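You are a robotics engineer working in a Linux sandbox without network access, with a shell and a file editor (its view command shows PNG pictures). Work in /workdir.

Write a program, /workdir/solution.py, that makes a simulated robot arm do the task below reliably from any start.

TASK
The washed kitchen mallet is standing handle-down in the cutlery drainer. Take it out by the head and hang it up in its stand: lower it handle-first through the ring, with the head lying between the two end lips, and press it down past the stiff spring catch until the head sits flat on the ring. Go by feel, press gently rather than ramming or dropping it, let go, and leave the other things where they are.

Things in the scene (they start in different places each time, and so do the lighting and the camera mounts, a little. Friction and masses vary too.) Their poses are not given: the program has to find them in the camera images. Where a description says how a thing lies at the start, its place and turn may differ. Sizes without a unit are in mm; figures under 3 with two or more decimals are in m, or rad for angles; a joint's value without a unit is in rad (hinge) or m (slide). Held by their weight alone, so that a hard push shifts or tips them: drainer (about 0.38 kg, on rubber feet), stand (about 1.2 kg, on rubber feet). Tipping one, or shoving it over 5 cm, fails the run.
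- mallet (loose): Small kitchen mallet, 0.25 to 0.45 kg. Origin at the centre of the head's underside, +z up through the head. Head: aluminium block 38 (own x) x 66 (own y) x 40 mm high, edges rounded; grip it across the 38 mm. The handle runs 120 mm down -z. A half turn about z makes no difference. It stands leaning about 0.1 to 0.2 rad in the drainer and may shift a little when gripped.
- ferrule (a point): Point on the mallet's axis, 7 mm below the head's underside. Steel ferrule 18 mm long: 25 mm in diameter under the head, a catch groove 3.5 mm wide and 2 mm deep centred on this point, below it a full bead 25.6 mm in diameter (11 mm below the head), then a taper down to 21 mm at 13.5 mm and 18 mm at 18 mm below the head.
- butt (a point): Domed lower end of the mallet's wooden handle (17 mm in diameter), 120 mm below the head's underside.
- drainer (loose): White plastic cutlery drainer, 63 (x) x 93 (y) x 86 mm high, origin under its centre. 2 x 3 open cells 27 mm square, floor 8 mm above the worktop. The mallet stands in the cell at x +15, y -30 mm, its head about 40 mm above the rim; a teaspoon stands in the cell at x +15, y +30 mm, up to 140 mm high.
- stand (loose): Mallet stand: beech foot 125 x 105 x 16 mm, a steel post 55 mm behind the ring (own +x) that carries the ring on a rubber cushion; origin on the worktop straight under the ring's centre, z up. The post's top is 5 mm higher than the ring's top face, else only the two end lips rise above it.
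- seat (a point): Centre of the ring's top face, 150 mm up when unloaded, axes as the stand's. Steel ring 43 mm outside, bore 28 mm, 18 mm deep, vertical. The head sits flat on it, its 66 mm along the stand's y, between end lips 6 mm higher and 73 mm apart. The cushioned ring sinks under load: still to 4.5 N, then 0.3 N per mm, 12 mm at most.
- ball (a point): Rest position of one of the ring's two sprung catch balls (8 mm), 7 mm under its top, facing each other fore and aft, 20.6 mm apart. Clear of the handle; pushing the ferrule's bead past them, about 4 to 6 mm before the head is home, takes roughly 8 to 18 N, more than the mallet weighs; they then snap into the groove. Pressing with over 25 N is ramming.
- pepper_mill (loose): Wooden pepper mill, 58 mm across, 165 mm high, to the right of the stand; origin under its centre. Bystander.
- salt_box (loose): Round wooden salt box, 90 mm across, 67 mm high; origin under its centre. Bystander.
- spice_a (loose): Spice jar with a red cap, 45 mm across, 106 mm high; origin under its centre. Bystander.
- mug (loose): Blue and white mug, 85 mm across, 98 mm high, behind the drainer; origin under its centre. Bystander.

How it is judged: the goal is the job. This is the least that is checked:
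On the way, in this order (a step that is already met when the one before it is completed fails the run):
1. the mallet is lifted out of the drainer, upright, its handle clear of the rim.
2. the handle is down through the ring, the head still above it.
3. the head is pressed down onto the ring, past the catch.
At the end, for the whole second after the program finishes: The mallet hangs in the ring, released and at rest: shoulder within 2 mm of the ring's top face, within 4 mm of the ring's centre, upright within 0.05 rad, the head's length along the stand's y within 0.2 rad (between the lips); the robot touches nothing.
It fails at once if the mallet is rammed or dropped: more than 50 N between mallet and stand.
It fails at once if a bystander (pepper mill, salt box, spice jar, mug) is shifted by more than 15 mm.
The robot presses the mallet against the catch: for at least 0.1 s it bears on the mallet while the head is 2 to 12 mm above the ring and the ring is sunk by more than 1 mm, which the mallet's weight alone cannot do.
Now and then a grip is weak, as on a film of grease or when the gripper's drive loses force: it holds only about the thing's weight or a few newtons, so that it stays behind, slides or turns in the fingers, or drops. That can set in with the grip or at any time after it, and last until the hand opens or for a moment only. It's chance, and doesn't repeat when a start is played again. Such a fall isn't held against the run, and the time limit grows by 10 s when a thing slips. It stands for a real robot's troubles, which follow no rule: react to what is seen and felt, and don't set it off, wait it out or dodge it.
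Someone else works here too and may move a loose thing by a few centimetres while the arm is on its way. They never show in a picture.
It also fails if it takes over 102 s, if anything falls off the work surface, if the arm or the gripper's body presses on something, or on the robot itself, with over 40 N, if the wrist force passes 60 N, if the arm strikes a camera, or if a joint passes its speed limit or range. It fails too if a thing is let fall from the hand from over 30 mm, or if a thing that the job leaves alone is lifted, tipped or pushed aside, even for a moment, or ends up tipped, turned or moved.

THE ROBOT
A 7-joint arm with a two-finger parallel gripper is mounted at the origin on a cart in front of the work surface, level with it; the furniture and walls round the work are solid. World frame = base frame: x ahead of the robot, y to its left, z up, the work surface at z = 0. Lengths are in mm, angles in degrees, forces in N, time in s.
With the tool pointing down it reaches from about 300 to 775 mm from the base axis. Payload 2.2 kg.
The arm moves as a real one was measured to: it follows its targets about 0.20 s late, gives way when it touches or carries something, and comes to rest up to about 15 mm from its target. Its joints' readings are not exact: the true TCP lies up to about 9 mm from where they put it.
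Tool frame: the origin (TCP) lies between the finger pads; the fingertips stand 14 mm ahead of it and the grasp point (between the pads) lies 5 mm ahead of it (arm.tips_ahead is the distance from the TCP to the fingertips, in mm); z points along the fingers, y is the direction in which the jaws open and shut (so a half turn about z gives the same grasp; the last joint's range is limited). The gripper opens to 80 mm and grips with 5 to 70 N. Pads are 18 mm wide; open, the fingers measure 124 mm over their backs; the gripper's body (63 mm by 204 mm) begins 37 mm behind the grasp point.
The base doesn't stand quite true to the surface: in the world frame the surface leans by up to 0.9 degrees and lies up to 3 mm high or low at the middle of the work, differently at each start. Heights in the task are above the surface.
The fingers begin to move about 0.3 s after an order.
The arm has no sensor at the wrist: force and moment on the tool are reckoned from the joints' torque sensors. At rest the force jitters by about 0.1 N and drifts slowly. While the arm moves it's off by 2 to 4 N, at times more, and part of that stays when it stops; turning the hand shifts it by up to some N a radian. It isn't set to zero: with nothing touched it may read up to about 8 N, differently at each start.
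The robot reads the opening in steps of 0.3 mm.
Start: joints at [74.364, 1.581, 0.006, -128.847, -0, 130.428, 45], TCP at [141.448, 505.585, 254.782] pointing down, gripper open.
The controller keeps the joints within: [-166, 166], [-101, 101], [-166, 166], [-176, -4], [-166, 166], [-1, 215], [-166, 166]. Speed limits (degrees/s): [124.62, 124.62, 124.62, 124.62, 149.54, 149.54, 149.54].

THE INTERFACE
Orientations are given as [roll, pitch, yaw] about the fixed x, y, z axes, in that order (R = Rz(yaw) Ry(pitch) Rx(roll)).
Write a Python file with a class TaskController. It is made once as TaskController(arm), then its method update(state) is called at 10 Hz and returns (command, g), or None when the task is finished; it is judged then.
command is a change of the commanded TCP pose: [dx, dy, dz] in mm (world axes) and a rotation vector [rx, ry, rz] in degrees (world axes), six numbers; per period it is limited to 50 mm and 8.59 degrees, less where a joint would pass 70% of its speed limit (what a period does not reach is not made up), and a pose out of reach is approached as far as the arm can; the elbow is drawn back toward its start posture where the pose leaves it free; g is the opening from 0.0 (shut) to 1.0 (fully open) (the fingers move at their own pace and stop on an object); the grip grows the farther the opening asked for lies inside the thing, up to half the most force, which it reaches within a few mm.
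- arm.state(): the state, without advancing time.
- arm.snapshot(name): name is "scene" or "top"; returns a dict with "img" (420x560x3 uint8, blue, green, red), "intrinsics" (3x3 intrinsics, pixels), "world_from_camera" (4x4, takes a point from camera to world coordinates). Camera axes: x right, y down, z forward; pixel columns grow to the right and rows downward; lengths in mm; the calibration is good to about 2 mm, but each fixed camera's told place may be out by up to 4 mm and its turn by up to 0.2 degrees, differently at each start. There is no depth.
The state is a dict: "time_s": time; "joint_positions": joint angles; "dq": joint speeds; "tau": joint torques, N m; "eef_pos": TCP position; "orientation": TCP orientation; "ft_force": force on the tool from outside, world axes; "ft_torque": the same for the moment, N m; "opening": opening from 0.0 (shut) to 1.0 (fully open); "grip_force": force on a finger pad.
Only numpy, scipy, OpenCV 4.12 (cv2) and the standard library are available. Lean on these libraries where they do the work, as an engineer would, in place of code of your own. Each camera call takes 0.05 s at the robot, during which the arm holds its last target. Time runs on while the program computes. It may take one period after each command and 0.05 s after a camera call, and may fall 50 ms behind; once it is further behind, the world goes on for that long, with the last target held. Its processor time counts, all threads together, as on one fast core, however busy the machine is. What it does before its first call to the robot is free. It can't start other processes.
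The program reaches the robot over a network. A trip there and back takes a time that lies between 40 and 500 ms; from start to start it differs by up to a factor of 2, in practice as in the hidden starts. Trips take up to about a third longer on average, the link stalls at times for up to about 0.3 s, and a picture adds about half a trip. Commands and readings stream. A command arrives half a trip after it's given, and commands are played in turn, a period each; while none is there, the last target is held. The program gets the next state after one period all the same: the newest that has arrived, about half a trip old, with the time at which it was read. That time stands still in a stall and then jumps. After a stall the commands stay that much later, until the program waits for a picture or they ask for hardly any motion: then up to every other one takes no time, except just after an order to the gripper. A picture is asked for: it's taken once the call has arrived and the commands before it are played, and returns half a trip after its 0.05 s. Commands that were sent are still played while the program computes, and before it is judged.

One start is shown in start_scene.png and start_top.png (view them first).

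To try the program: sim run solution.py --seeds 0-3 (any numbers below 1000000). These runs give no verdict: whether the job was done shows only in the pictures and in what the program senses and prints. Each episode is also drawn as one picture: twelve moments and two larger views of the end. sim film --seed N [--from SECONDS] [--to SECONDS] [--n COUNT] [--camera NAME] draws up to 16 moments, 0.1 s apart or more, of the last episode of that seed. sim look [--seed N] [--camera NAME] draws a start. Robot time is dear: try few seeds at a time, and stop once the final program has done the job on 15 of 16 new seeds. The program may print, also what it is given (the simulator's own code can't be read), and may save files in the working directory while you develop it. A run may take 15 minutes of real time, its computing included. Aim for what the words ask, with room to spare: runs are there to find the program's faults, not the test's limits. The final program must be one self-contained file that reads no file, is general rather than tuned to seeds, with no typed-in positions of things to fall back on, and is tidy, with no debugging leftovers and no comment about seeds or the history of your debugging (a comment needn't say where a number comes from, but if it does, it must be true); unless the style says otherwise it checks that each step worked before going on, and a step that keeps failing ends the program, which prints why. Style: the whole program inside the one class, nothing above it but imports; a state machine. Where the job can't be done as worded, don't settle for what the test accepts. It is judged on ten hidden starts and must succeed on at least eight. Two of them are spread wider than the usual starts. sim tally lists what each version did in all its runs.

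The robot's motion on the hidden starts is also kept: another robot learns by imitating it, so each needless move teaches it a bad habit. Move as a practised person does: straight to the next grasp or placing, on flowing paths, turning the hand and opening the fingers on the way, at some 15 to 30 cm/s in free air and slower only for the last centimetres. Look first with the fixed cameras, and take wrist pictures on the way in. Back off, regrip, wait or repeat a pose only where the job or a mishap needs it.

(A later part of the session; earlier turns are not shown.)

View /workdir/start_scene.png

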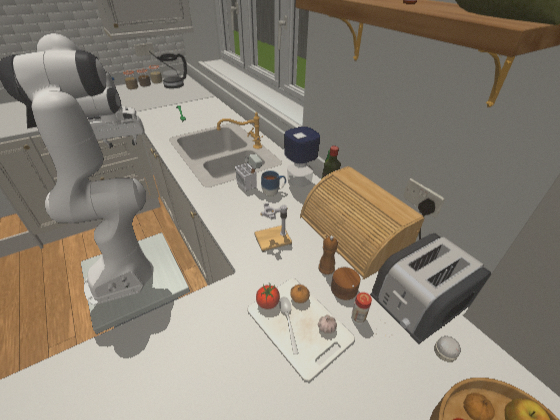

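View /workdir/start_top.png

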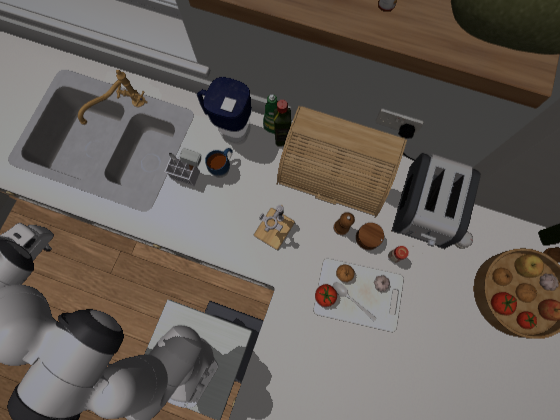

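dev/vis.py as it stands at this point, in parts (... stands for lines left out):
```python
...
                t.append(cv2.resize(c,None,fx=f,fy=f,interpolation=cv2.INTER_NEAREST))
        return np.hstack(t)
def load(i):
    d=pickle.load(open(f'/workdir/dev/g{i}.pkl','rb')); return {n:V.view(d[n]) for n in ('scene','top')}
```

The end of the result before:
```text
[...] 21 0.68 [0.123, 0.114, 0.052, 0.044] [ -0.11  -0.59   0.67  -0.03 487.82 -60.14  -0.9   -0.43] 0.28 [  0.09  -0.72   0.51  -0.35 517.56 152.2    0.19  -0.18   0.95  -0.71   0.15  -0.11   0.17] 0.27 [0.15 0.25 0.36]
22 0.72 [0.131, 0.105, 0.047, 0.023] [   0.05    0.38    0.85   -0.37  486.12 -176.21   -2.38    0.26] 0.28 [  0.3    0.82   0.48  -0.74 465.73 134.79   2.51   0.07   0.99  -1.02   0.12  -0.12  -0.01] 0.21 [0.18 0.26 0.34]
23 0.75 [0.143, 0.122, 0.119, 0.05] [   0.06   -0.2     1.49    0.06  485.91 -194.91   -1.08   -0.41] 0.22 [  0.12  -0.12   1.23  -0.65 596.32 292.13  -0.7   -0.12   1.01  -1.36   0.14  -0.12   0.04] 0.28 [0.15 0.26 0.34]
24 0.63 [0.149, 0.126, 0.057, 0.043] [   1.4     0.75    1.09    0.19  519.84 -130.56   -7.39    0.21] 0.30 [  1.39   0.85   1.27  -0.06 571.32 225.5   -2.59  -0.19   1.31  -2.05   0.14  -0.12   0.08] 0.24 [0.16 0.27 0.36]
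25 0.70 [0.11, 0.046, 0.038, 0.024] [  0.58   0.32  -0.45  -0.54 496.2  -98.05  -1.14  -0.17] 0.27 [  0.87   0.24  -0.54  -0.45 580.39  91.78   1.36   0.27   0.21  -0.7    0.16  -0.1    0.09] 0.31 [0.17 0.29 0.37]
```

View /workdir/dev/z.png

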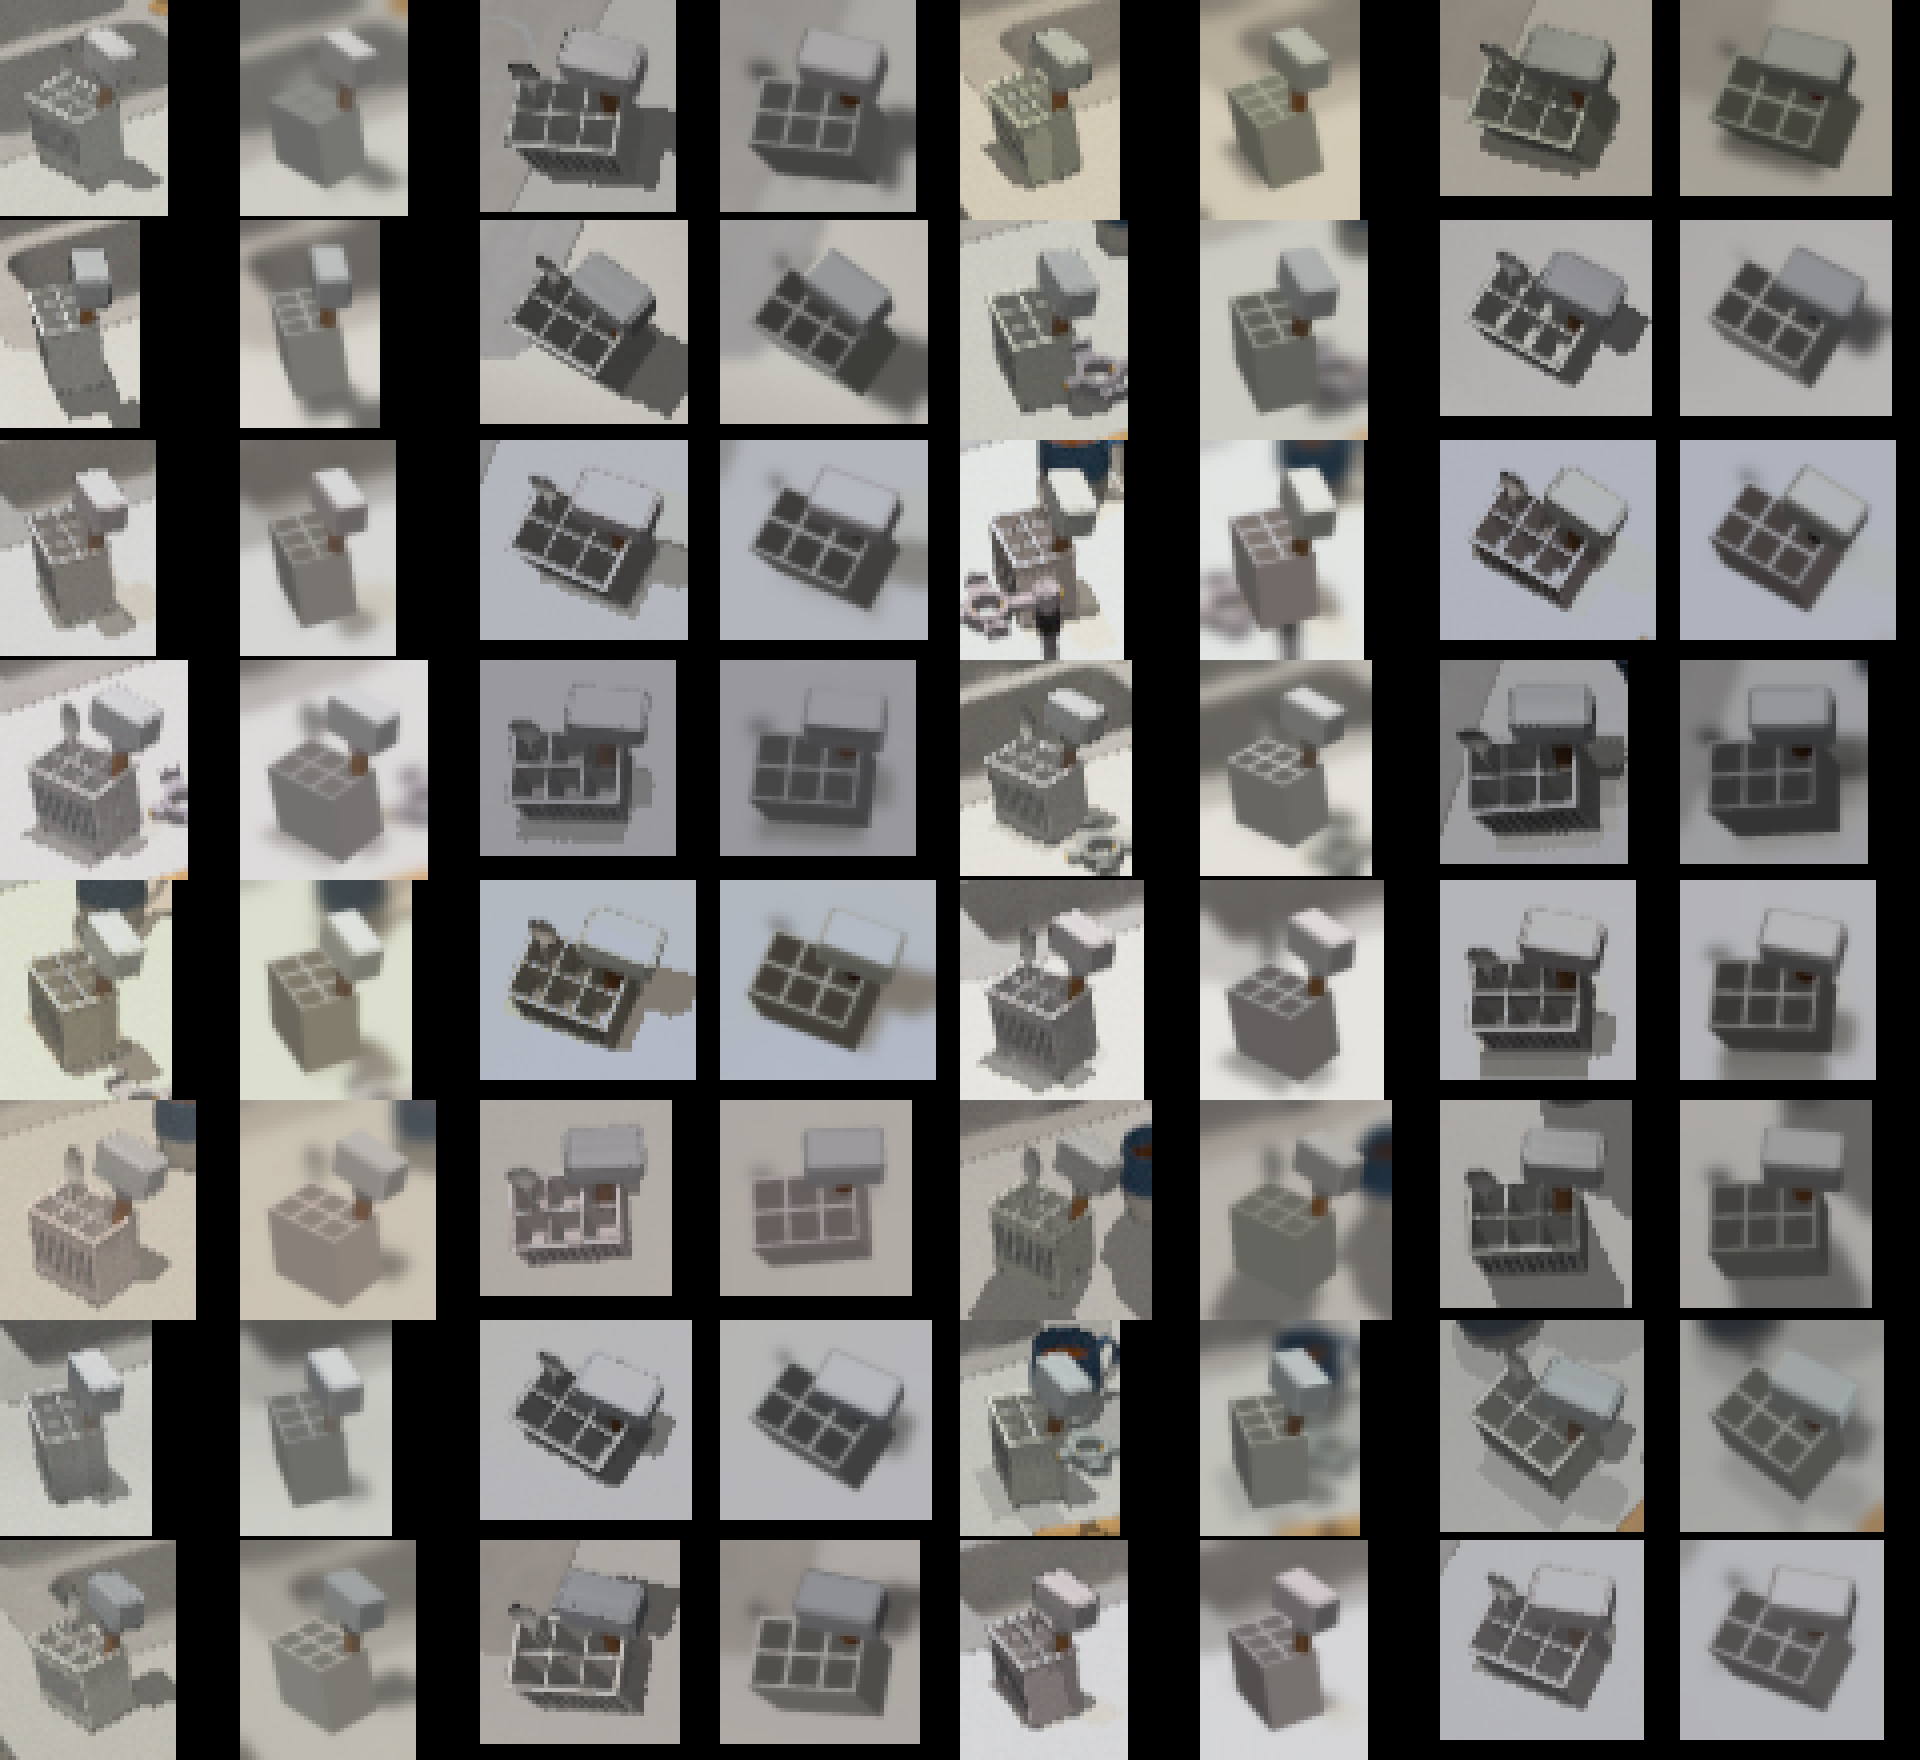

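```bash
cd /workdir/dev; cat > exp1.py <<'E'
import sys; sys.path.insert(0,'/workdir/dev')
E
sed -n '1,/^def load/p' vis.py | head -n -1 > exp1.py; cat >> exp1.py <<'E'
class TaskController(V):
    def __init__(s,arm):
        s.arm=arm; s.log=[]; s.pics=[]
        s.SM=s.stand_mesh(); s.DM=s.drainer_mesh(); s.MM=s.mallet_mesh(42)
        s.gen=s.run(); s.g=1.
    def snap(s,tag):
        d={n:s.arm.snapshot(n) for n in ('scene','top')}; d['state']=s.arm.state(); d['tag']=tag; s.pics.append(d)
        return {n:s.view(d[n]) for n in ('scene','top')}
    def update(s,st):
        s.st=st
        try: c=next(s.gen)
        except StopIteration:
            pickle.dump((s.log,s.pics,s.res),open('/workdir/dev/e%d.pkl'%int(s.pics[0]['top']['world_from_camera'][0,3]*100),'wb')); return None
        s.log.append((st,s.p.copy(),s.R.as_rotvec(),s.g)); return c,s.g
    def move(s,p,R,T):
        p0,R0=s.p.copy(),s.R; d=(R*R0.inv()).as_rotvec(); n=int(T*10)
        for i in range(1,n+1):
            u=i/n; u=u*u*(3-2*u); q=p0+(p-p0)*u; Q=Rot.from_rotvec(d*u)*R0
            c=np.r_[q-s.p,(Q*s.R.inv()).as_rotvec(degrees=True)]; s.p,s.R=q,Q; yield c
    def wait(s,T):
        for i in range(int(T*10)): yield np.zeros(6)
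    def err(s,p,R):
        return p-s.st['eef_pos'], R*Rot.from_euler('xyz',s.st['orientation'],degrees=True).inv()
    def settle(s,p,R,T):
        for i in range(int(T*10)):
            e,E=s.err(p,R); c=np.r_[e*.15,E.as_rotvec(degrees=True)*.15]; s.p=s.p+c[:3]; s.R=Rot.from_rotvec(c[3:],degrees=True)*s.R; yield c
    def run(s):
        s.p=s.st['eef_pos'].copy(); s.R=Rot.from_euler('xyz',s.st['orientation'],degrees=True)
        v=s.snap('start'); a=s.find_stand(v); b=s.find_drainer(v)
        sh=lambda x,n: x[0:2] if n=='scene' else x[2:4]
        def stand(x,n): return [(s.SM,s.pose(x[4:7],(0,0,x[7])))],sh(x,n)
        def drainer(x,n):
            D=s.pose(x[4:7],(0,0,x[7]))
            M=D@s.pose((15+x[8],-30+x[9],50),(-x[11],x[10],0))@s.pose((0,0,78),(0,0,x[12]))
            return [(s.DM,D),(s.MM,M)],sh(x,n)
        x,c,q=s.fit(v,stand,np.r_[0,0,0,0,a[1]-10*np.cos(a[3]),a[2]-10*np.sin(a[3]),0,a[3]],np.diag(np.r_[[1]*4,20,20,3,.2]**2),np.r_[[.4]*4,1.5,1.5,1.5,.03])
        y,c,p=s.fit(v,drainer,np.r_[x[:4],b[1],b[2],0,b[3],0,0,.1,0,0],np.diag(np.r_[[.1]*4,5,5,3,.1,1.5,1.5,.1,.1,.2]**2),np.r_[[.4]*4,1.5,1.5,1.5,.03,1.5,1.5,.03,.03,.05])
        s.res=(x,y); print('t',s.arm.state()['time_s'])
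        M=drainer(y,'top')[0][1][1]; F=np.array([[0,1,0],[1,0,0],[0,0,-1.]])
        Rg=Rot.from_matrix(M[:3,:3]@F); ax=M[:3,2]; pg=M[:3,3]+ax*28
        yield from s.move(pg+ax*65,Rg,2.4); yield from s.wait(1); print('hover',s.err(pg+ax*65,Rg)[0]); 
        yield from s.settle(pg+ax*65,Rg,2); s.snap('hover')
        yield from s.move(s.p-ax*65,s.R,1); yield from s.wait(.5); print('down',s.err(pg,Rg)[0]); yield from s.settle(pg,Rg,1);s.snap('down')
        s.g=0; yield from s.wait(1.5); s.snap('grip')
        Rs=Rot.from_matrix(s.pose((0,0,0),(0,0,x[7]))[:3,:3]@F)
        yield from s.move(s.p+ax*100,s.R,1); yield from s.wait(.5); s.snap('lift')
        yield from s.move(s.p+[0,0,70],Rs,1); yield from s.wait(.5); s.snap('high')
        ps=x[4:7]+[0,0,150+120+28+20]
        yield from s.move(ps,Rs,1.6); yield from s.wait(1); print('above',s.err(ps,Rs)[0]); yield from s.settle(ps,Rs,2); s.snap('above')
        f0=s.st['ft_force'].copy()
        for i in range(110):
            s.p=s.p+[0,0,-2]; yield np.r_[0,0,-2,0,0,0]
            if np.linalg.norm(s.st['ft_force']-f0)>18: break
        yield from s.wait(1); s.snap('pressed')
        yield from s.move(s.p+[0,0,15],s.R,1); s.g=.75; yield from s.wait(1)
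        yield from s.move(s.p+[0,0,70],s.R,1); yield from s.wait(.5); s.snap('end')
E
cd ..; sim run dev/exp1.py --seeds 1-2; ls dev/e*.pkl pics
```

```text
seed 1: ran (37.69 s, 0.38 s of it while the program computed)
  peaks (forces smoothed over 0.04 s; joint_speed as a share of its limit): {'wrist_N': 23.33, 'joint_speed': 0.35}
  printed:
    t 0.825
    hover [3.11761685 2.21622205 1.79829135]
    down [-2.82573425 -0.40902669 -1.76202629]
    above [-0.42179803 -1.15661202  9.88114262]
seed 2: ran (41.42 s, 0.24 s of it while the program computed)
  peaks (forces smoothed over 0.04 s; joint_speed as a share of its limit): {'wrist_N': 23.58, 'joint_speed': 0.26}
  printed:
    t 0.9833
    hover [3.46267545 2.21357382 1.76404835]
    down [-2.75319957 -0.58699753 -1.82143951]
    above [ 7.01487467 -3.75396743  7.83285649]
seed 1 drawn, picture: /workdir/pics/film_28_1.png
seed 2 drawn, picture: /workdir/pics/film_28_2.png
2 run
dev/e22231.pkl
dev/e25860.pkl

pics:
film_28_1.png
film_28_2.png
look_1.png
```

View /workdir/pics/film_28_1.png

```bash
cd /workdir/dev; cat > v1.py <<'E'
from vis import *
import sys
np.set_printoptions(precision=1,suppress=True,linewidth=200)
rows=[]
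for f in ('e22231.pkl','e25860.pkl'):
    log,pics,res=pickle.load(open(f,'rb'))
    for n in ('scene','top'):
        r=[]
        for d in pics[1:]:
            v=V.view(d[n]); c=V.project(v,d['state']['eef_pos']-[0,0,30]).astype(int)
            r.append(cv2.resize(v['img'][c[1]-50:c[1]+50,c[0]-32:c[0]+32],None,fx=4,fy=4,interpolation=cv2.INTER_CUBIC))
        rows.append(np.hstack(r))
cv2.imwrite('z.png',np.vstack(rows))
for k,(st,p,r,g) in enumerate(log):
    E=(Rot.from_rotvec(r)*Rot.from_euler('xyz',st['orientation'],degrees=True).inv()).as_rotvec(degrees=True)
    if k%2==0: print('%.1f'%st['time_s'],p,p-st['eef_pos'],E,st['ft_force'],'%.1f %.1f'%(st['opening']*80,st['grip_force']))
E
python3 v1.py
```

View /workdir/dev/z.png

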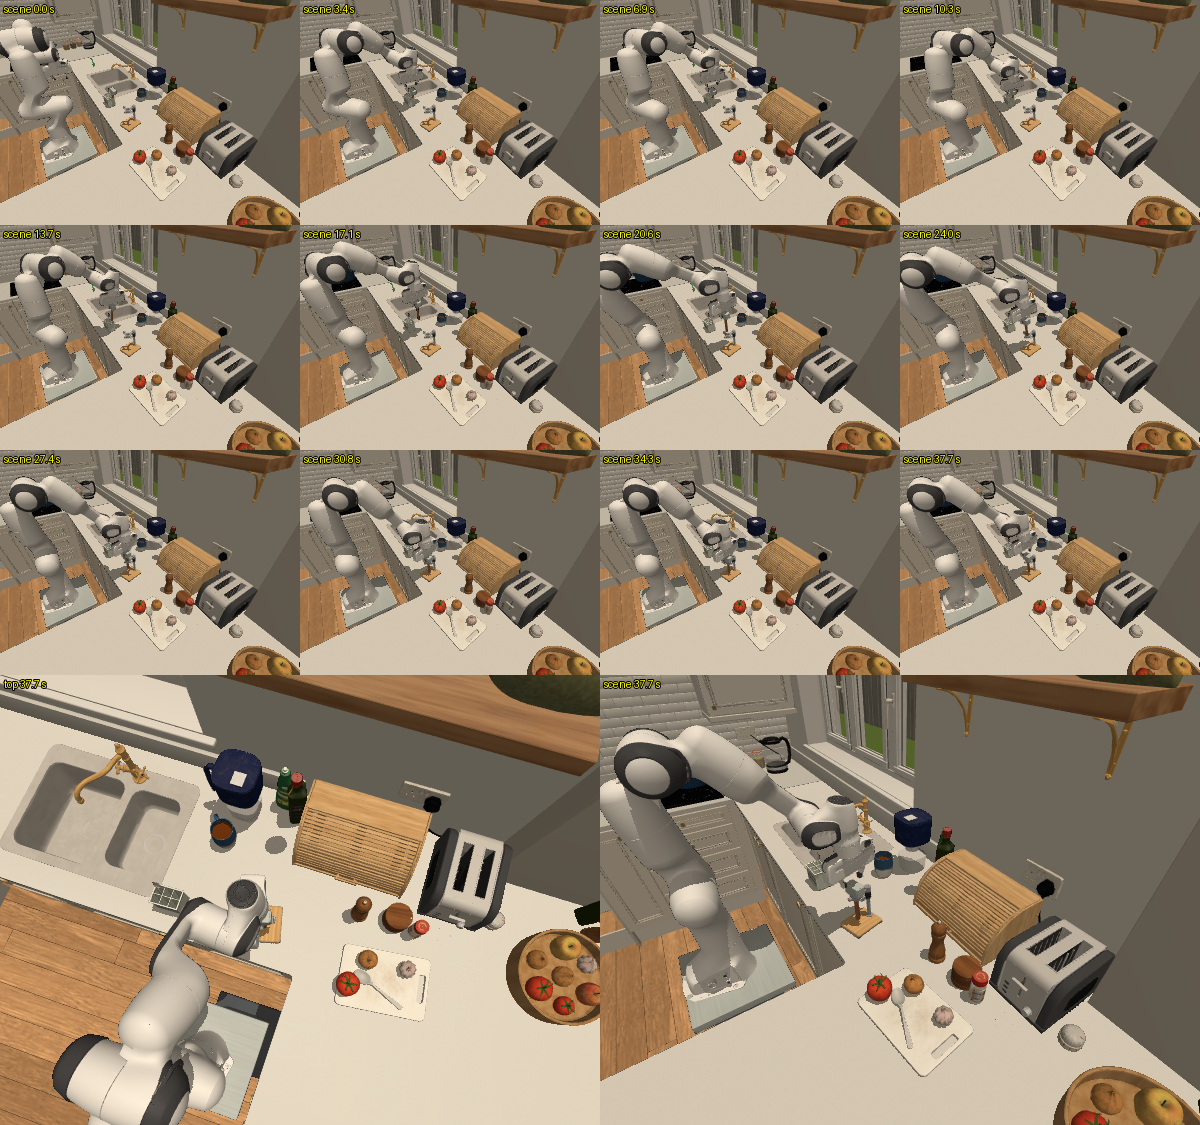

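```text
0.0 [143.  504.  254.4] [ 1.6 -1.4 -0.2] [0.  0.  0.1] [ 0.  -4.5 -1.5] 80.1 0.0
1.0 [155.2 493.8 252.9] [ 13.9 -11.5  -1.6] [0.3 0.3 0.9] [-0.1 -4.4 -1.5] 80.1 0.0
1.2 [177.5 475.4 250.3] [ 35.8 -29.5  -3.9] [0.8 0.8 2.5] [-0.6 -3.9 -0.8] 80.1 0.0
1.4 [207.7 450.4 246.8] [ 58.7 -49.7  -4.6] [1.9 1.5 4.4] [-0.6 -3.6 -0.6] 80.1 0.0
1.6 [243.5 420.9 242.7] [ 69.6 -63.2  -3.5] [3.1 2.2 5.5] [ 0.2 -2.8 -1.1] 80.1 0.0
1.8 [282.6 388.5 238.1] [ 77.2 -71.9  -4.6] [3.6 2.4 6.3] [-1.5 -3.7 -1.7] 80.1 0.0
2.0 [322.8 355.2 233.4] [ 88.  -80.7  -6.5] [3.9 2.6 7.2] [ 0.9 -3.1 -0.1] 80.1 0.0
2.2 [361.9 322.9 228.9] [ 84.  -75.3  -6.9] [3.8 2.3 6.9] [ 1.6 -3.3 -1.4] 80.1 0.0
2.4 [397.7 293.3 224.7] [ 80.6 -69.8  -7.8] [3.5 2.1 6.7] [ 0.2 -2.5 -1.8] 80.1 0.0
2.6 [427.9 268.4 221.2] [ 75.8 -60.4  -9.7] [2.6 2.2 6.3] [ 1.1 -2.2 -1.6] 80.1 0.0
2.8 [450.2 249.9 218.6] [ 64.3 -44.3  -7.6] [1.8 2.3 5.3] [ 0.5 -2.5 -2.1] 80.1 0.0
3.0 [462.4 239.8 217.2] [ 48.1 -29.5  -5.5] [1.3 2.  4.1] [ 2.4 -2.5 -1.5] 80.1 0.0
3.2 [464.  238.5 217. ] [ 27.2 -12.8  -2.9] [0.9 1.5 2.5] [ 1.9 -2.5 -1.7] 80.1 0.0
3.4 [464.  238.5 217. ] [ 9.3  1.8 -0.2] [0.8 1.1 1.4] [ 1.5 -2.6 -1.6] 80.1 0.0
3.6 [464.  238.5 217. ] [2.9 5.3 1.3] [0.8 0.9 0.9] [ 2.9 -2.1 -3.2] 80.1 0.0
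3.8 [464.  238.5 217. ] [3.1 3.  1.7] [0.7 0.8 0.7] [ 1.8 -0.8 -4.5] 80.1 0.0
4.0 [464.  238.5 217. ] [3.3 2.2 1.7] [0.6 0.8 0.6] [ 1.2 -1.4 -3.3] 80.1 0.0
4.2 [464.5 238.8 217.3] [3.6 2.5 2.1] [0.5 0.8 0.8] [ 1.5 -1.3 -3.7] 80.1 0.0
4.4 [465.4 239.4 217.9] [4.5 3.  2.7] [0.5 1.  1. ] [ 0.8 -1.5 -3.8] 80.1 0.0
4.6 [466.4 239.9 218.4] [5.4 3.2 3.1] [0.5 1.1 1.1] [ 0.7 -1.9 -3.7] 80.1 0.0
4.8 [467.2 240.3 218.7] [5.8 3.  2.5] [0.5 1.1 1.3] [ 1.  -1.5 -2.9] 80.1 0.0
5.0 [467.8 240.5 218.8] [5.6 2.7 1.8] [0.4 1.  1.4] [ 1.2 -2.7 -2.3] 80.1 0.0
5.2 [468.2 240.6 218.7] [5.  2.3 1.3] [0.4 0.9 1.3] [ 1.4 -1.6 -1.6] 80.1 0.0
5.4 [468.3 240.6 218.6] [4.5 2.  1.2] [0.3 0.8 1.2] [ 1.2 -1.9 -1.3] 80.1 0.0
5.6 [468.2 240.5 218.5] [3.8 1.5 1.2] [0.2 0.7 1.1] [ 0.7 -2.3 -1.2] 80.1 0.0
5.8 [468.  240.2 218.4] [3.4 1.  1.3] [0.1 0.6 1.1] [ 0.6 -2.7 -1. ] 80.1 0.0
6.0 [467.8 240.  218.4] [3.2 0.6 1.4] [-0.   0.5  1.1] [ 0.2 -2.7 -1.1] 80.1 0.0
6.2 [467.5 240.  216.7] [ 2.9  0.5 -0.3] [-0.1  0.4  1.1] [ 0.  -2.5 -1. ] 80.1 0.0
7.0 [465.6 241.1 204.6] [  1.1   1.5 -12.3] [-0.2  0.4  1.1] [ 0.3 -2.2 -1.1] 80.1 0.0
7.2 [462.8 242.9 186.5] [ -1.5   3.1 -30.1] [-0.2  0.3  1.1] [ 0.  -2.7 -0.7] 80.1 0.0
7.4 [460.  244.6 168.3] [ -2.7   4.3 -42.9] [ 0.  -0.2  0.9] [ 1.  -3.4 -0.8] 80.1 0.0
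7.6 [458.2 245.8 156.3] [ -3.5   3.8 -40.5] [ 0.4 -0.5  0.8] [ 1.6 -2.5 -1.9] 80.1 0.0
7.8 [457.9 245.9 154.5] [ -1.5   2.6 -23.1] [ 0.8 -0.6  0.6] [ 2.6 -2.9 -1.2] 80.1 0.0
8.0 [457.9 245.9 154.5] [ 0.6  1.5 -6.9] [ 1.1 -0.6  0.4] [ 3.1 -4.1 -0.8] 80.1 0.0
8.2 [457.9 245.9 154.5] [ 1.   1.  -0.4] [ 1.2 -0.6  0.4] [ 2.3 -2.6 -0.8] 80.1 0.0
8.4 [457.  245.8 154. ] [-0.1  0.9 -0.9] [ 1.4 -1.   0.3] [ 1.9 -3.  -0.5] 80.1 0.0
8.6 [456.1 245.7 153.4] [-1.1  0.7 -1.5] [ 1.6 -1.4  0.1] [ 1.6 -2.8 -0.6] 80.1 0.0
8.8 [455.1 245.5 152.9] [-2.8  0.1 -1.8] [ 1.7 -1.4  0. ] [ 1.4 -2.4 -0.7] 80.1 0.0
9.0 [454.  245.2 152.7] [-3.7 -0.1 -0.3] [ 1.7 -1.2 -0.1] [ 1.2 -2.7 -1.2] 80.1 0.0
9.2 [453.1 245.  153.1] [-4.1 -0.4  1.7] [ 1.7 -1.1 -0. ] [ 1.6 -3.5 -0.5] 80.1 0.0
10.0 [453.1 245.  153.1] [-2.9 -0.4  4.3] [ 1.3 -0.8  0.3] [ 1.2 -2.8 -0.7] 80.1 0.0
10.2 [453.1 245.  153.1] [-2.9 -0.4  4.3] [ 1.3 -0.8  0.3] [ 1.5 -2.7 -0.6] 80.1 0.0
10.4 [453.1 245.  153.1] [-2.9 -0.5  4.3] [ 1.3 -0.8  0.3] [ 1.4 -2.9 -0.6] 78.9 0.0
10.6 [453.1 245.  153.1] [-2.9 -0.5  4.3] [ 1.3 -0.8  0.3] [ 1.6 -2.8 -0.7] 58.7 0.0
10.8 [453.1 245.  153.1] [-3.4 -0.7  4. ] [ 1.2 -0.7  0.4] [ 2.8 -2.8 -0.3] 38.9 0.5
11.0 [453.1 245.  153.1] [-3.7 -0.7  4. ] [ 1.1 -0.6  0.4] [ 3.  -2.4 -1.6] 37.7 34.7
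11.2 [453.1 245.  153.1] [-3.7 -0.7  4. ] [ 1.1 -0.6  0.4] [ 3.2 -2.4 -1.7] 37.7 34.7
11.4 [453.5 244.7 155.9] [-3.3 -0.9  6.8] [ 1.1 -0.6  0.4] [ 3.3 -2.5 -1.8] 37.7 34.7
12.2 [456.3 243.  174.4] [-0.5 -2.7 25.3] [ 1.  -0.6  0.4] [ 3.2 -2.8 -1.9] 37.7 34.7
12.4 [460.6 240.3 202.3] [ 3.8 -5.3 53.1] [ 1.  -0.6  0.5] [ 2.8 -2.7 -3.6] 37.7 34.7
12.6 [464.9 237.6 230.2] [ 7.  -7.2 75.6] [ 0.9 -0.4  0.6] [ 1.2 -1.6 -5.9] 37.7 34.7
12.8 [467.8 235.9 248.7] [ 8.3 -7.1 74.8] [ 0.5 -0.5  0.7] [-0.3 -2.8 -7.6] 37.7 34.7
13.0 [468.2 235.6 251.5] [ 5.1 -5.8 47.4] [-0.2 -0.4  0.7] [ 2.7 -4.7 -6.4] 37.7 34.7
13.2 [468.2 235.6 251.5] [ 2.1 -3.8 20.1] [-0.5 -0.3  0.5] [ 0.4 -3.2 -4.6] 37.7 34.7
13.4 [468.2 235.6 251.5] [ 1.8 -2.7 12.4] [-0.6 -0.3  0.4] [ 2.  -3.1 -5.4] 37.7 34.7
14.2 [468.2 235.6 258.8] [ 2.2 -2.5 19.8] [-1.1 -1.3  1.2] [ 2.4 -2.3 -5.8] 37.7 34.7
14.4 [468.2 235.6 276.1] [ 2.2 -2.4 37.2] [-2.6 -3.3  3.1] [ 2.1 -2.4 -5.9] 37.7 34.7
14.6 [468.2 235.6 296.9] [ 0.9 -1.  56. ] [-3.8 -5.3  4.8] [ 1.7 -1.7 -7.1] 37.7 34.7
14.7 [468.2 235.6 314.2] [-1.3  0.9 64.5] [-4.4 -6.3  5.4] [ 2.4 -3.2 -6.5] 37.7 34.7
14.9 [468.2 235.6 321.5] [-2.7  0.8 48.9] [-3.4 -4.6  3.4] [ 1.  -2.6 -6.2] 37.7 34.7
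15.2 [468.2 235.6 321.5] [-1.8 -0.1 27.9] [-1.9 -2.4  1.2] [ 0.4 -3.9 -5.2] 37.7 34.7
15.3 [468.2 235.6 321.5] [-0.6  0.  15.5] [-1.1 -1.  -0. ] [ 1.7 -2.8 -6.4] 37.7 34.7
15.5 [467.9 232.5 321.4] [-0.7 -2.7 13.3] [-0.9 -0.8 -0.3] [ 2.  -3.  -6.9] 37.7 34.7
16.3 [465.8 210.  320.8] [ -2.7 -25.2  12.8] [-0.8 -0.8 -0.3] [ 1.  -3.1 -6.8] 37.7 34.7
16.5 [462.1 171.3 319.8] [ -6.3 -63.8  11.8] [-0.8 -0.8 -0.3] [ 0.9 -2.9 -6.6] 37.7 34.7
16.7 [457.5 122.8 318.6] [-12.9 -99.7  11.3] [-0.4 -0.9  0.5] [ 0.3 -1.4 -5. ] 37.7 34.7
16.9 [452.6  71.  317.2] [ -18.  -118.5   11. ] [-0.1 -1.2  1. ] [ 1.7 -2.4 -7.2] 37.7 34.7
17.1 [448.   22.5 316. ] [ -20.5 -125.3    9.8] [ 0.  -1.4  1.3] [ 1.9 -2.3 -6.5] 37.7 34.7
17.3 [444.4 -16.2 315. ] [ -18.  -103.9    8.9] [ 0.  -1.6  1.4] [ 2.4 -2.8 -7.4] 37.7 34.7
17.5 [442.2 -38.7 314.4] [-12.9 -73.1   8.8] [-0.1 -1.7  1.5] [ 1.6 -3.7 -6.1] 37.7 34.7
17.7 [441.9 -41.8 314.3] [ -7.4 -39.2   9.3] [-0.3 -1.8  1.5] [ 1.2 -2.8 -7.4] 37.7 34.7
17.9 [441.9 -41.8 314.3] [-2.4 -8.7  9.8] [-0.5 -1.8  1.4] [ 1.3 -3.4 -5.8] 37.7 34.7
18.1 [441.9 -41.8 314.3] [-0.9 -1.  10.1] [-0.5 -1.8  1.3] [ 0.9 -2.9 -6. ] 37.7 34.7
18.3 [441.9 -41.8 314.3] [-0.8 -1.5 10.2] [-0.4 -1.9  1.1] [ 1.5 -3.4 -5.6] 37.7 34.7
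18.5 [441.9 -41.8 314.3] [-0.6 -1.9 10. ] [-0.2 -1.9  1. ] [ 0.6 -3.2 -5.3] 37.7 34.7
18.7 [441.9 -42.  315.8] [-0.5 -1.3 11.4] [ 0.  -2.1  1.1] [ 1.2 -3.5 -5.5] 37.7 34.7
18.9 [441.8 -42.2 318.7] [-0.4 -0.9 14.2] [ 0.3 -2.7  1.3] [ 1.5 -3.9 -5.5] 37.7 34.7
19.1 [441.7 -42.3 321.6] [-0.4 -0.6 16.8] [ 0.6 -3.2  1.4] [ 1.5 -4.5 -6. ] 37.7 34.7
19.3 [441.6 -42.2 324. ] [-1.   0.2 17.4] [ 0.9 -3.4  1.3] [ 2.4 -3.9 -6.3] 37.7 34.7
19.5 [441.3 -41.9 325.6] [-1.5  1.2 15.4] [ 1.1 -3.2  1.1] [ 2.2 -4.2 -6.2] 37.7 34.7
19.7 [441.1 -41.5 326.2] [-1.5  1.6 13.1] [ 1.1 -2.8  0.9] [ 0.5 -3.6 -6.4] 37.7 34.7
19.9 [441.  -41.2 326.1] [-1.2  1.5 11.2] [ 1.  -2.5  0.7] [ 1.  -4.3 -6.5] 37.7 34.7
20.1 [441.  -41.  325.8] [-0.8  1.4 10.1] [ 0.9 -2.3  0.6] [ 0.5 -4.4 -6.8] 37.7 34.7
20.3 [441.1 -40.9 325.3] [-0.4  1.1  9.4] [ 0.8 -2.1  0.6] [ 0.7 -4.1 -7.1] 37.7 34.7
20.5 [441.3 -41.  324.9] [0.  0.7 9.3] [ 0.7 -2.   0.6] [ 1.  -4.1 -7.3] 37.7 34.7
20.7 [441.4 -41.  322.7] [0.3 0.6 7.4] [ 0.6 -2.   0.6] [ 1.2 -4.7 -6.3] 37.7 34.7
21.5 [441.4 -41.  318.7] [0.6 0.6 3.6] [ 0.7 -2.1  0.7] [ 1.2 -5.  -6.5] 37.7 34.7
21.7 [441.4 -41.  314.7] [0.7 0.5 0.2] [ 0.7 -2.   0.7] [ 0.9 -5.1 -6. ] 37.7 34.7
21.9 [441.4 -41.  310.7] [ 1.7  0.3 -0.8] [ 0.6 -1.9  0.7] [ 1.4 -3.3 -5.5] 37.7 34.7
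22.1 [441.4 -41.  306.7] [ 2.6  0.2 -1.9] [ 0.6 -1.9  0.7] [ 1.3 -3.4 -6.2] 37.7 34.7
22.3 [441.4 -41.  302.7] [ 3.6  0.1 -2.7] [ 0.6 -1.8  0.7] [ 1.5 -3.6 -5.8] 37.7 34.7
22.5 [441.4 -41.  298.7] [ 4.1  0.  -3.4] [ 0.6 -1.7  0.7] [ 1.3 -3.1 -5.2] 37.7 34.7
22.7 [441.4 -41.  294.7] [ 4.2 -0.  -3.3] [ 0.6 -1.7  0.7] [ 0.6 -1.8 -4.8] 37.7 34.7
22.9 [441.4 -41.  290.7] [ 4.2 -0.  -3.4] [ 0.6 -1.7  0.7] [ 2.3 -1.9 -4.7] 37.7 34.7
23.1 [441.4 -41.  286.7] [ 4.2 -0.  -3.3] [ 0.6 -1.7  0.6] [ 0.8 -0.9 -3.8] 37.7 34.7
23.3 [441.4 -41.  282.7] [ 3.6  0.9 -4. ] [ 0.7 -1.6  0.7] [ 2.  -2.  -4.1] 37.7 34.7
23.5 [441.4 -41.  278.7] [ 3.5  1.1 -4.3] [ 0.7 -1.5  0.7] [ 2.3 -2.2 -4.6] 37.7 34.7
23.7 [441.4 -41.  274.7] [ 3.4  1.  -4.2] [ 0.7 -1.5  0.7] [ 2.4 -2.2 -5.3] 37.7 34.7
23.9 [441.4 -41.  270.7] [ 3.4  1.  -3.9] [ 0.7 -1.5  0.6] [ 2.6 -3.1 -5.6] 37.7 34.7
24.1 [441.4 -41.  266.7] [ 3.3  1.  -4.3] [ 0.7 -1.5  0.6] [ 1.8 -3.3 -6.3] 37.7 34.7
24.3 [441.4 -41.  262.7] [ 3.2  0.9 -4.6] [ 0.7 -1.5  0.6] [ 1.1 -2.8 -4.7] 37.7 34.7
24.5 [441.4 -41.  258.7] [ 3.2  0.9 -4.2] [ 0.7 -1.5  0.6] [ 1.3 -2.3 -5.9] 37.7 34.7
24.7 [441.4 -41.  254.7] [ 3.1  0.8 -4.3] [ 0.7 -1.5  0.6] [ 2.2 -2.1 -5.3] 37.7 34.7
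24.9 [441.4 -41.  250.7] [ 3.1  0.8 -4.4] [ 0.7 -1.5  0.6] [ 2.3 -3.4 -4.6] 37.7 34.7
25.1 [441.4 -41.  246.7] [ 3.   0.7 -4.8] [ 0.7 -1.4  0.6] [ 2.6 -2.9 -5.6] 37.7 34.7
25.3 [441.4 -41.  242.7] [ 2.9  0.7 -4.6] [ 0.6 -1.4  0.6] [ 2.8 -1.7 -4.4] 37.7 34.7
25.5 [441.4 -41.  238.7] [ 2.9  0.6 -5. ] [ 0.6 -1.4  0.6] [ 2.4 -2.1 -4.9] 37.7 34.7
25.7 [441.4 -41.  234.7] [ 2.8  0.5 -4.7] [ 0.6 -1.4  0.6] [ 3.1 -2.1 -5.6] 37.7 34.7
25.9 [441.4 -41.  230.7] [ 2.7  0.5 -5.1] [ 0.6 -1.4  0.6] [ 2.6 -1.8 -5.5] 37.7 34.7
26.1 [441.4 -41.  226.7] [ 2.6  0.4 -4.9] [ 0.6 -1.4  0.6] [ 2.9 -3.8 -5.6] 37.7 34.7
26.3 [441.4 -41.  222.7] [ 2.6  0.4 -5. ] [ 0.6 -1.4  0.6] [ 2.6 -3.  -6. ] 37.7 34.7
26.5 [441.4 -41.  218.7] [ 2.5  0.3 -5.1] [ 0.6 -1.4  0.6] [ 2.4 -3.3 -6.3] 37.7 34.7
26.7 [441.4 -41.  214.7] [ 2.4  0.2 -5.4] [ 0.6 -1.3  0.6] [ 2.5 -3.7 -5.5] 37.7 34.7
26.8 [441.4 -41.  210.7] [ 2.4  0.2 -6.9] [ 0.6 -1.3  0.6] [ 2.5 -4.  -4.8] 37.7 34.7
27.1 [441.4 -41.  206.7] [ 2.2  0.1 -5.7] [ 0.6 -1.3  0.6] [ 2.6 -3.2 -5.5] 37.7 34.7
27.3 [441.4 -41.  202.7] [ 2.2  0.  -6.5] [ 0.6 -1.3  0.6] [ 2.6 -3.6 -6.4] 37.7 34.7
27.5 [441.4 -41.  198.7] [ 2.1 -0.  -6.6] [ 0.6 -1.3  0.6] [ 2.2 -3.8 -6.3] 37.7 34.7
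27.7 [441.4 -41.  194.7] [ 2.  -0.2 -6.6] [ 0.6 -1.3  0.6] [ 2.1 -3.4 -5.3] 37.7 34.7
27.9 [441.4 -41.  190.7] [ 1.9 -0.2 -6.8] [ 0.6 -1.3  0.5] [ 2.7 -1.9 -5.2] 37.7 34.7
28.1 [441.4 -41.  186.7] [ 1.8 -0.3 -6.9] [ 0.6 -1.3  0.5] [ 3.2 -2.5 -5.1] 37.7 34.7
28.3 [441.4 -41.  182.7] [ 1.4 -0.1 -7.5] [ 0.6 -1.2  0.5] [ 3.9 -3.5 -5.1] 37.7 34.7
28.5 [441.4 -41.  178.7] [ 0.9  0.8 -8.5] [ 0.6 -1.1  0.6] [ 3.9 -4.4 -4.5] 37.7 34.7
28.7 [441.4 -41.  174.7] [ -0.3   1.2 -10.6] [ 0.6 -0.8  0.6] [ 3.4 -4.4 -3.2] 37.7 34.7
28.9 [441.4 -41.  170.7] [ -1.    1.9 -11.5] [ 0.6 -0.7  0.6] [ 4.2 -2.2 -3.7] 37.7 34.7
29.1 [441.4 -41.  166.7] [ -2.    1.3 -12.5] [ 0.6 -0.5  0.5] [ 3.9 -2.  -1.5] 37.7 34.7
29.3 [441.4 -41.  162.7] [ -1.9   1.2 -14.6] [ 0.6 -0.5  0.5] [ 3.3 -1.9 -0.7] 37.7 34.7
29.5 [441.4 -41.  158.7] [ -1.9   1.3 -16.1] [ 0.6 -0.4  0.5] [ 2.6 -2.4  0.4] 37.7 34.7
29.7 [441.4 -41.  154.7] [ -1.9   1.3 -16.8] [ 0.6 -0.3  0.5] [ 2.6 -2.6  1.9] 37.7 34.7
29.9 [441.4 -41.  150.7] [ -1.8   1.3 -17.9] [ 0.6 -0.3  0.5] [ 1.4 -3.6  2. ] 37.7 34.7
30.1 [441.4 -41.  146.7] [ -1.8   1.5 -19.4] [ 0.6 -0.2  0.6] [ 0.8 -4.6  0.2] 37.7 34.7
30.2 [441.4 -41.  142.7] [ -1.6   1.3 -19.3] [ 0.6 -0.3  0.5] [ 1.8 -2.   2.2] 37.7 34.6
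30.5 [441.4 -41.  138.7] [ -1.7   1.3 -23. ] [ 0.6 -0.3  0.5] [-1.6 -1.4  9.5] 37.7 34.5
30.7 [441.4 -41.  136.7] [ -1.7   1.3 -24.9] [ 0.6 -0.3  0.5] [-3.5 -1.2 13.7] 37.7 34.4
30.9 [441.4 -41.  136.7] [ -1.7   1.3 -24.8] [ 0.6 -0.2  0.5] [-5.2 -1.2 18. ] 37.7 34.4
31.1 [441.4 -41.  136.7] [ -1.7   1.3 -24.8] [ 0.6 -0.1  0.5] [-6.1 -1.1 19.9] 37.7 34.4
31.3 [441.4 -41.  136.7] [ -1.7   1.3 -24.8] [ 0.6 -0.1  0.5] [-6.2 -1.3 20.1] 37.7 34.4
31.5 [441.4 -41.  136.7] [ -1.7   1.3 -24.8] [ 0.6 -0.1  0.5] [-6.2 -1.3 20. ] 37.7 34.4
31.7 [441.4 -41.  137.1] [ -1.7   1.3 -24.3] [ 0.6 -0.1  0.5] [-6.2 -1.2 20. ] 37.7 34.4
32.5 [441.4 -41.  139.9] [ -1.7   1.3 -21.5] [ 0.6 -0.1  0.5] [-6.3 -1.3 20. ] 37.7 34.4
32.6 [441.4 -41.  144.2] [ -1.7   1.3 -17.3] [ 0.6 -0.1  0.5] [-6.  -1.3 19. ] 37.7 34.4
32.8 [441.4 -41.  148.5] [ -1.7   1.3 -13.1] [ 0.6 -0.1  0.5] [-5.6 -1.3 17.2] 37.7 34.4
33.0 [441.4 -41.  151.3] [ -1.7   1.3 -10.4] [ 0.6 -0.1  0.5] [-4.7 -1.5 14.1] 37.7 34.4
33.2 [441.4 -41.  151.7] [ -1.7   1.3 -10. ] [ 0.6 -0.   0.5] [-4.3 -1.5 11.8] 37.7 34.4
33.4 [441.4 -41.  151.7] [ -1.7   1.4 -10.1] [ 0.6 -0.   0.6] [-3.9 -1.6 10.3] 37.7 34.4
33.6 [441.4 -41.  151.7] [ -1.7   1.4 -10.1] [ 0.6 -0.   0.5] [-4.  -1.7 10.3] 37.7 34.4
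33.8 [441.4 -41.  151.7] [-1.8  0.6 -8.8] [ 0.6 -0.   0.5] [ 4.  -0.9  1.3] 43.8 1.4
34.0 [441.4 -41.  151.7] [-2.8 -0.9 -7.4] [0.6 0.2 0.4] [ 0.7 -2.4  1.4] 59.6 1.7
34.2 [441.4 -41.  153.7] [-2.5 -0.8 -5.1] [0.6 0.1 0.4] [ 1.  -2.   1.8] 59.9 1.8
34.5 [441.4 -41.  166.8] [-2.5 -0.8  8.1] [0.6 0.1 0.4] [ 0.9 -2.   1.8] 59.9 1.8
34.6 [441.4 -41.  186.7] [-2.5 -0.8 27.9] [0.6 0.1 0.4] [ 0.9 -2.1  2. ] 59.9 1.8
34.9 [441.4 -41.  206.6] [-2.7 -0.8 46. ] [0.6 0.2 0.4] [ 1.7 -1.8  0. ] 59.9 1.2
35.0 [441.4 -41.  219.7] [-2.1 -0.7 47.9] [0.5 0.  0.4] [ 1.2 -2.5 -1.5] 59.9 0.0
35.2 [441.4 -41.  221.7] [-2.1 -0.5 31.7] [ 0.4 -0.   0.4] [ 0.8 -2.6 -1.6] 59.9 0.0
35.5 [441.4 -41.  221.7] [-2.  -0.7 12.9] [0.4 0.1 0.4] [-0.3 -3.4 -1.4] 59.9 0.0
35.6 [441.4 -41.  221.7] [-1.1 -0.8  5.3] [0.4 0.3 0.4] [ 0.8 -2.8 -1.8] 59.9 0.0
```

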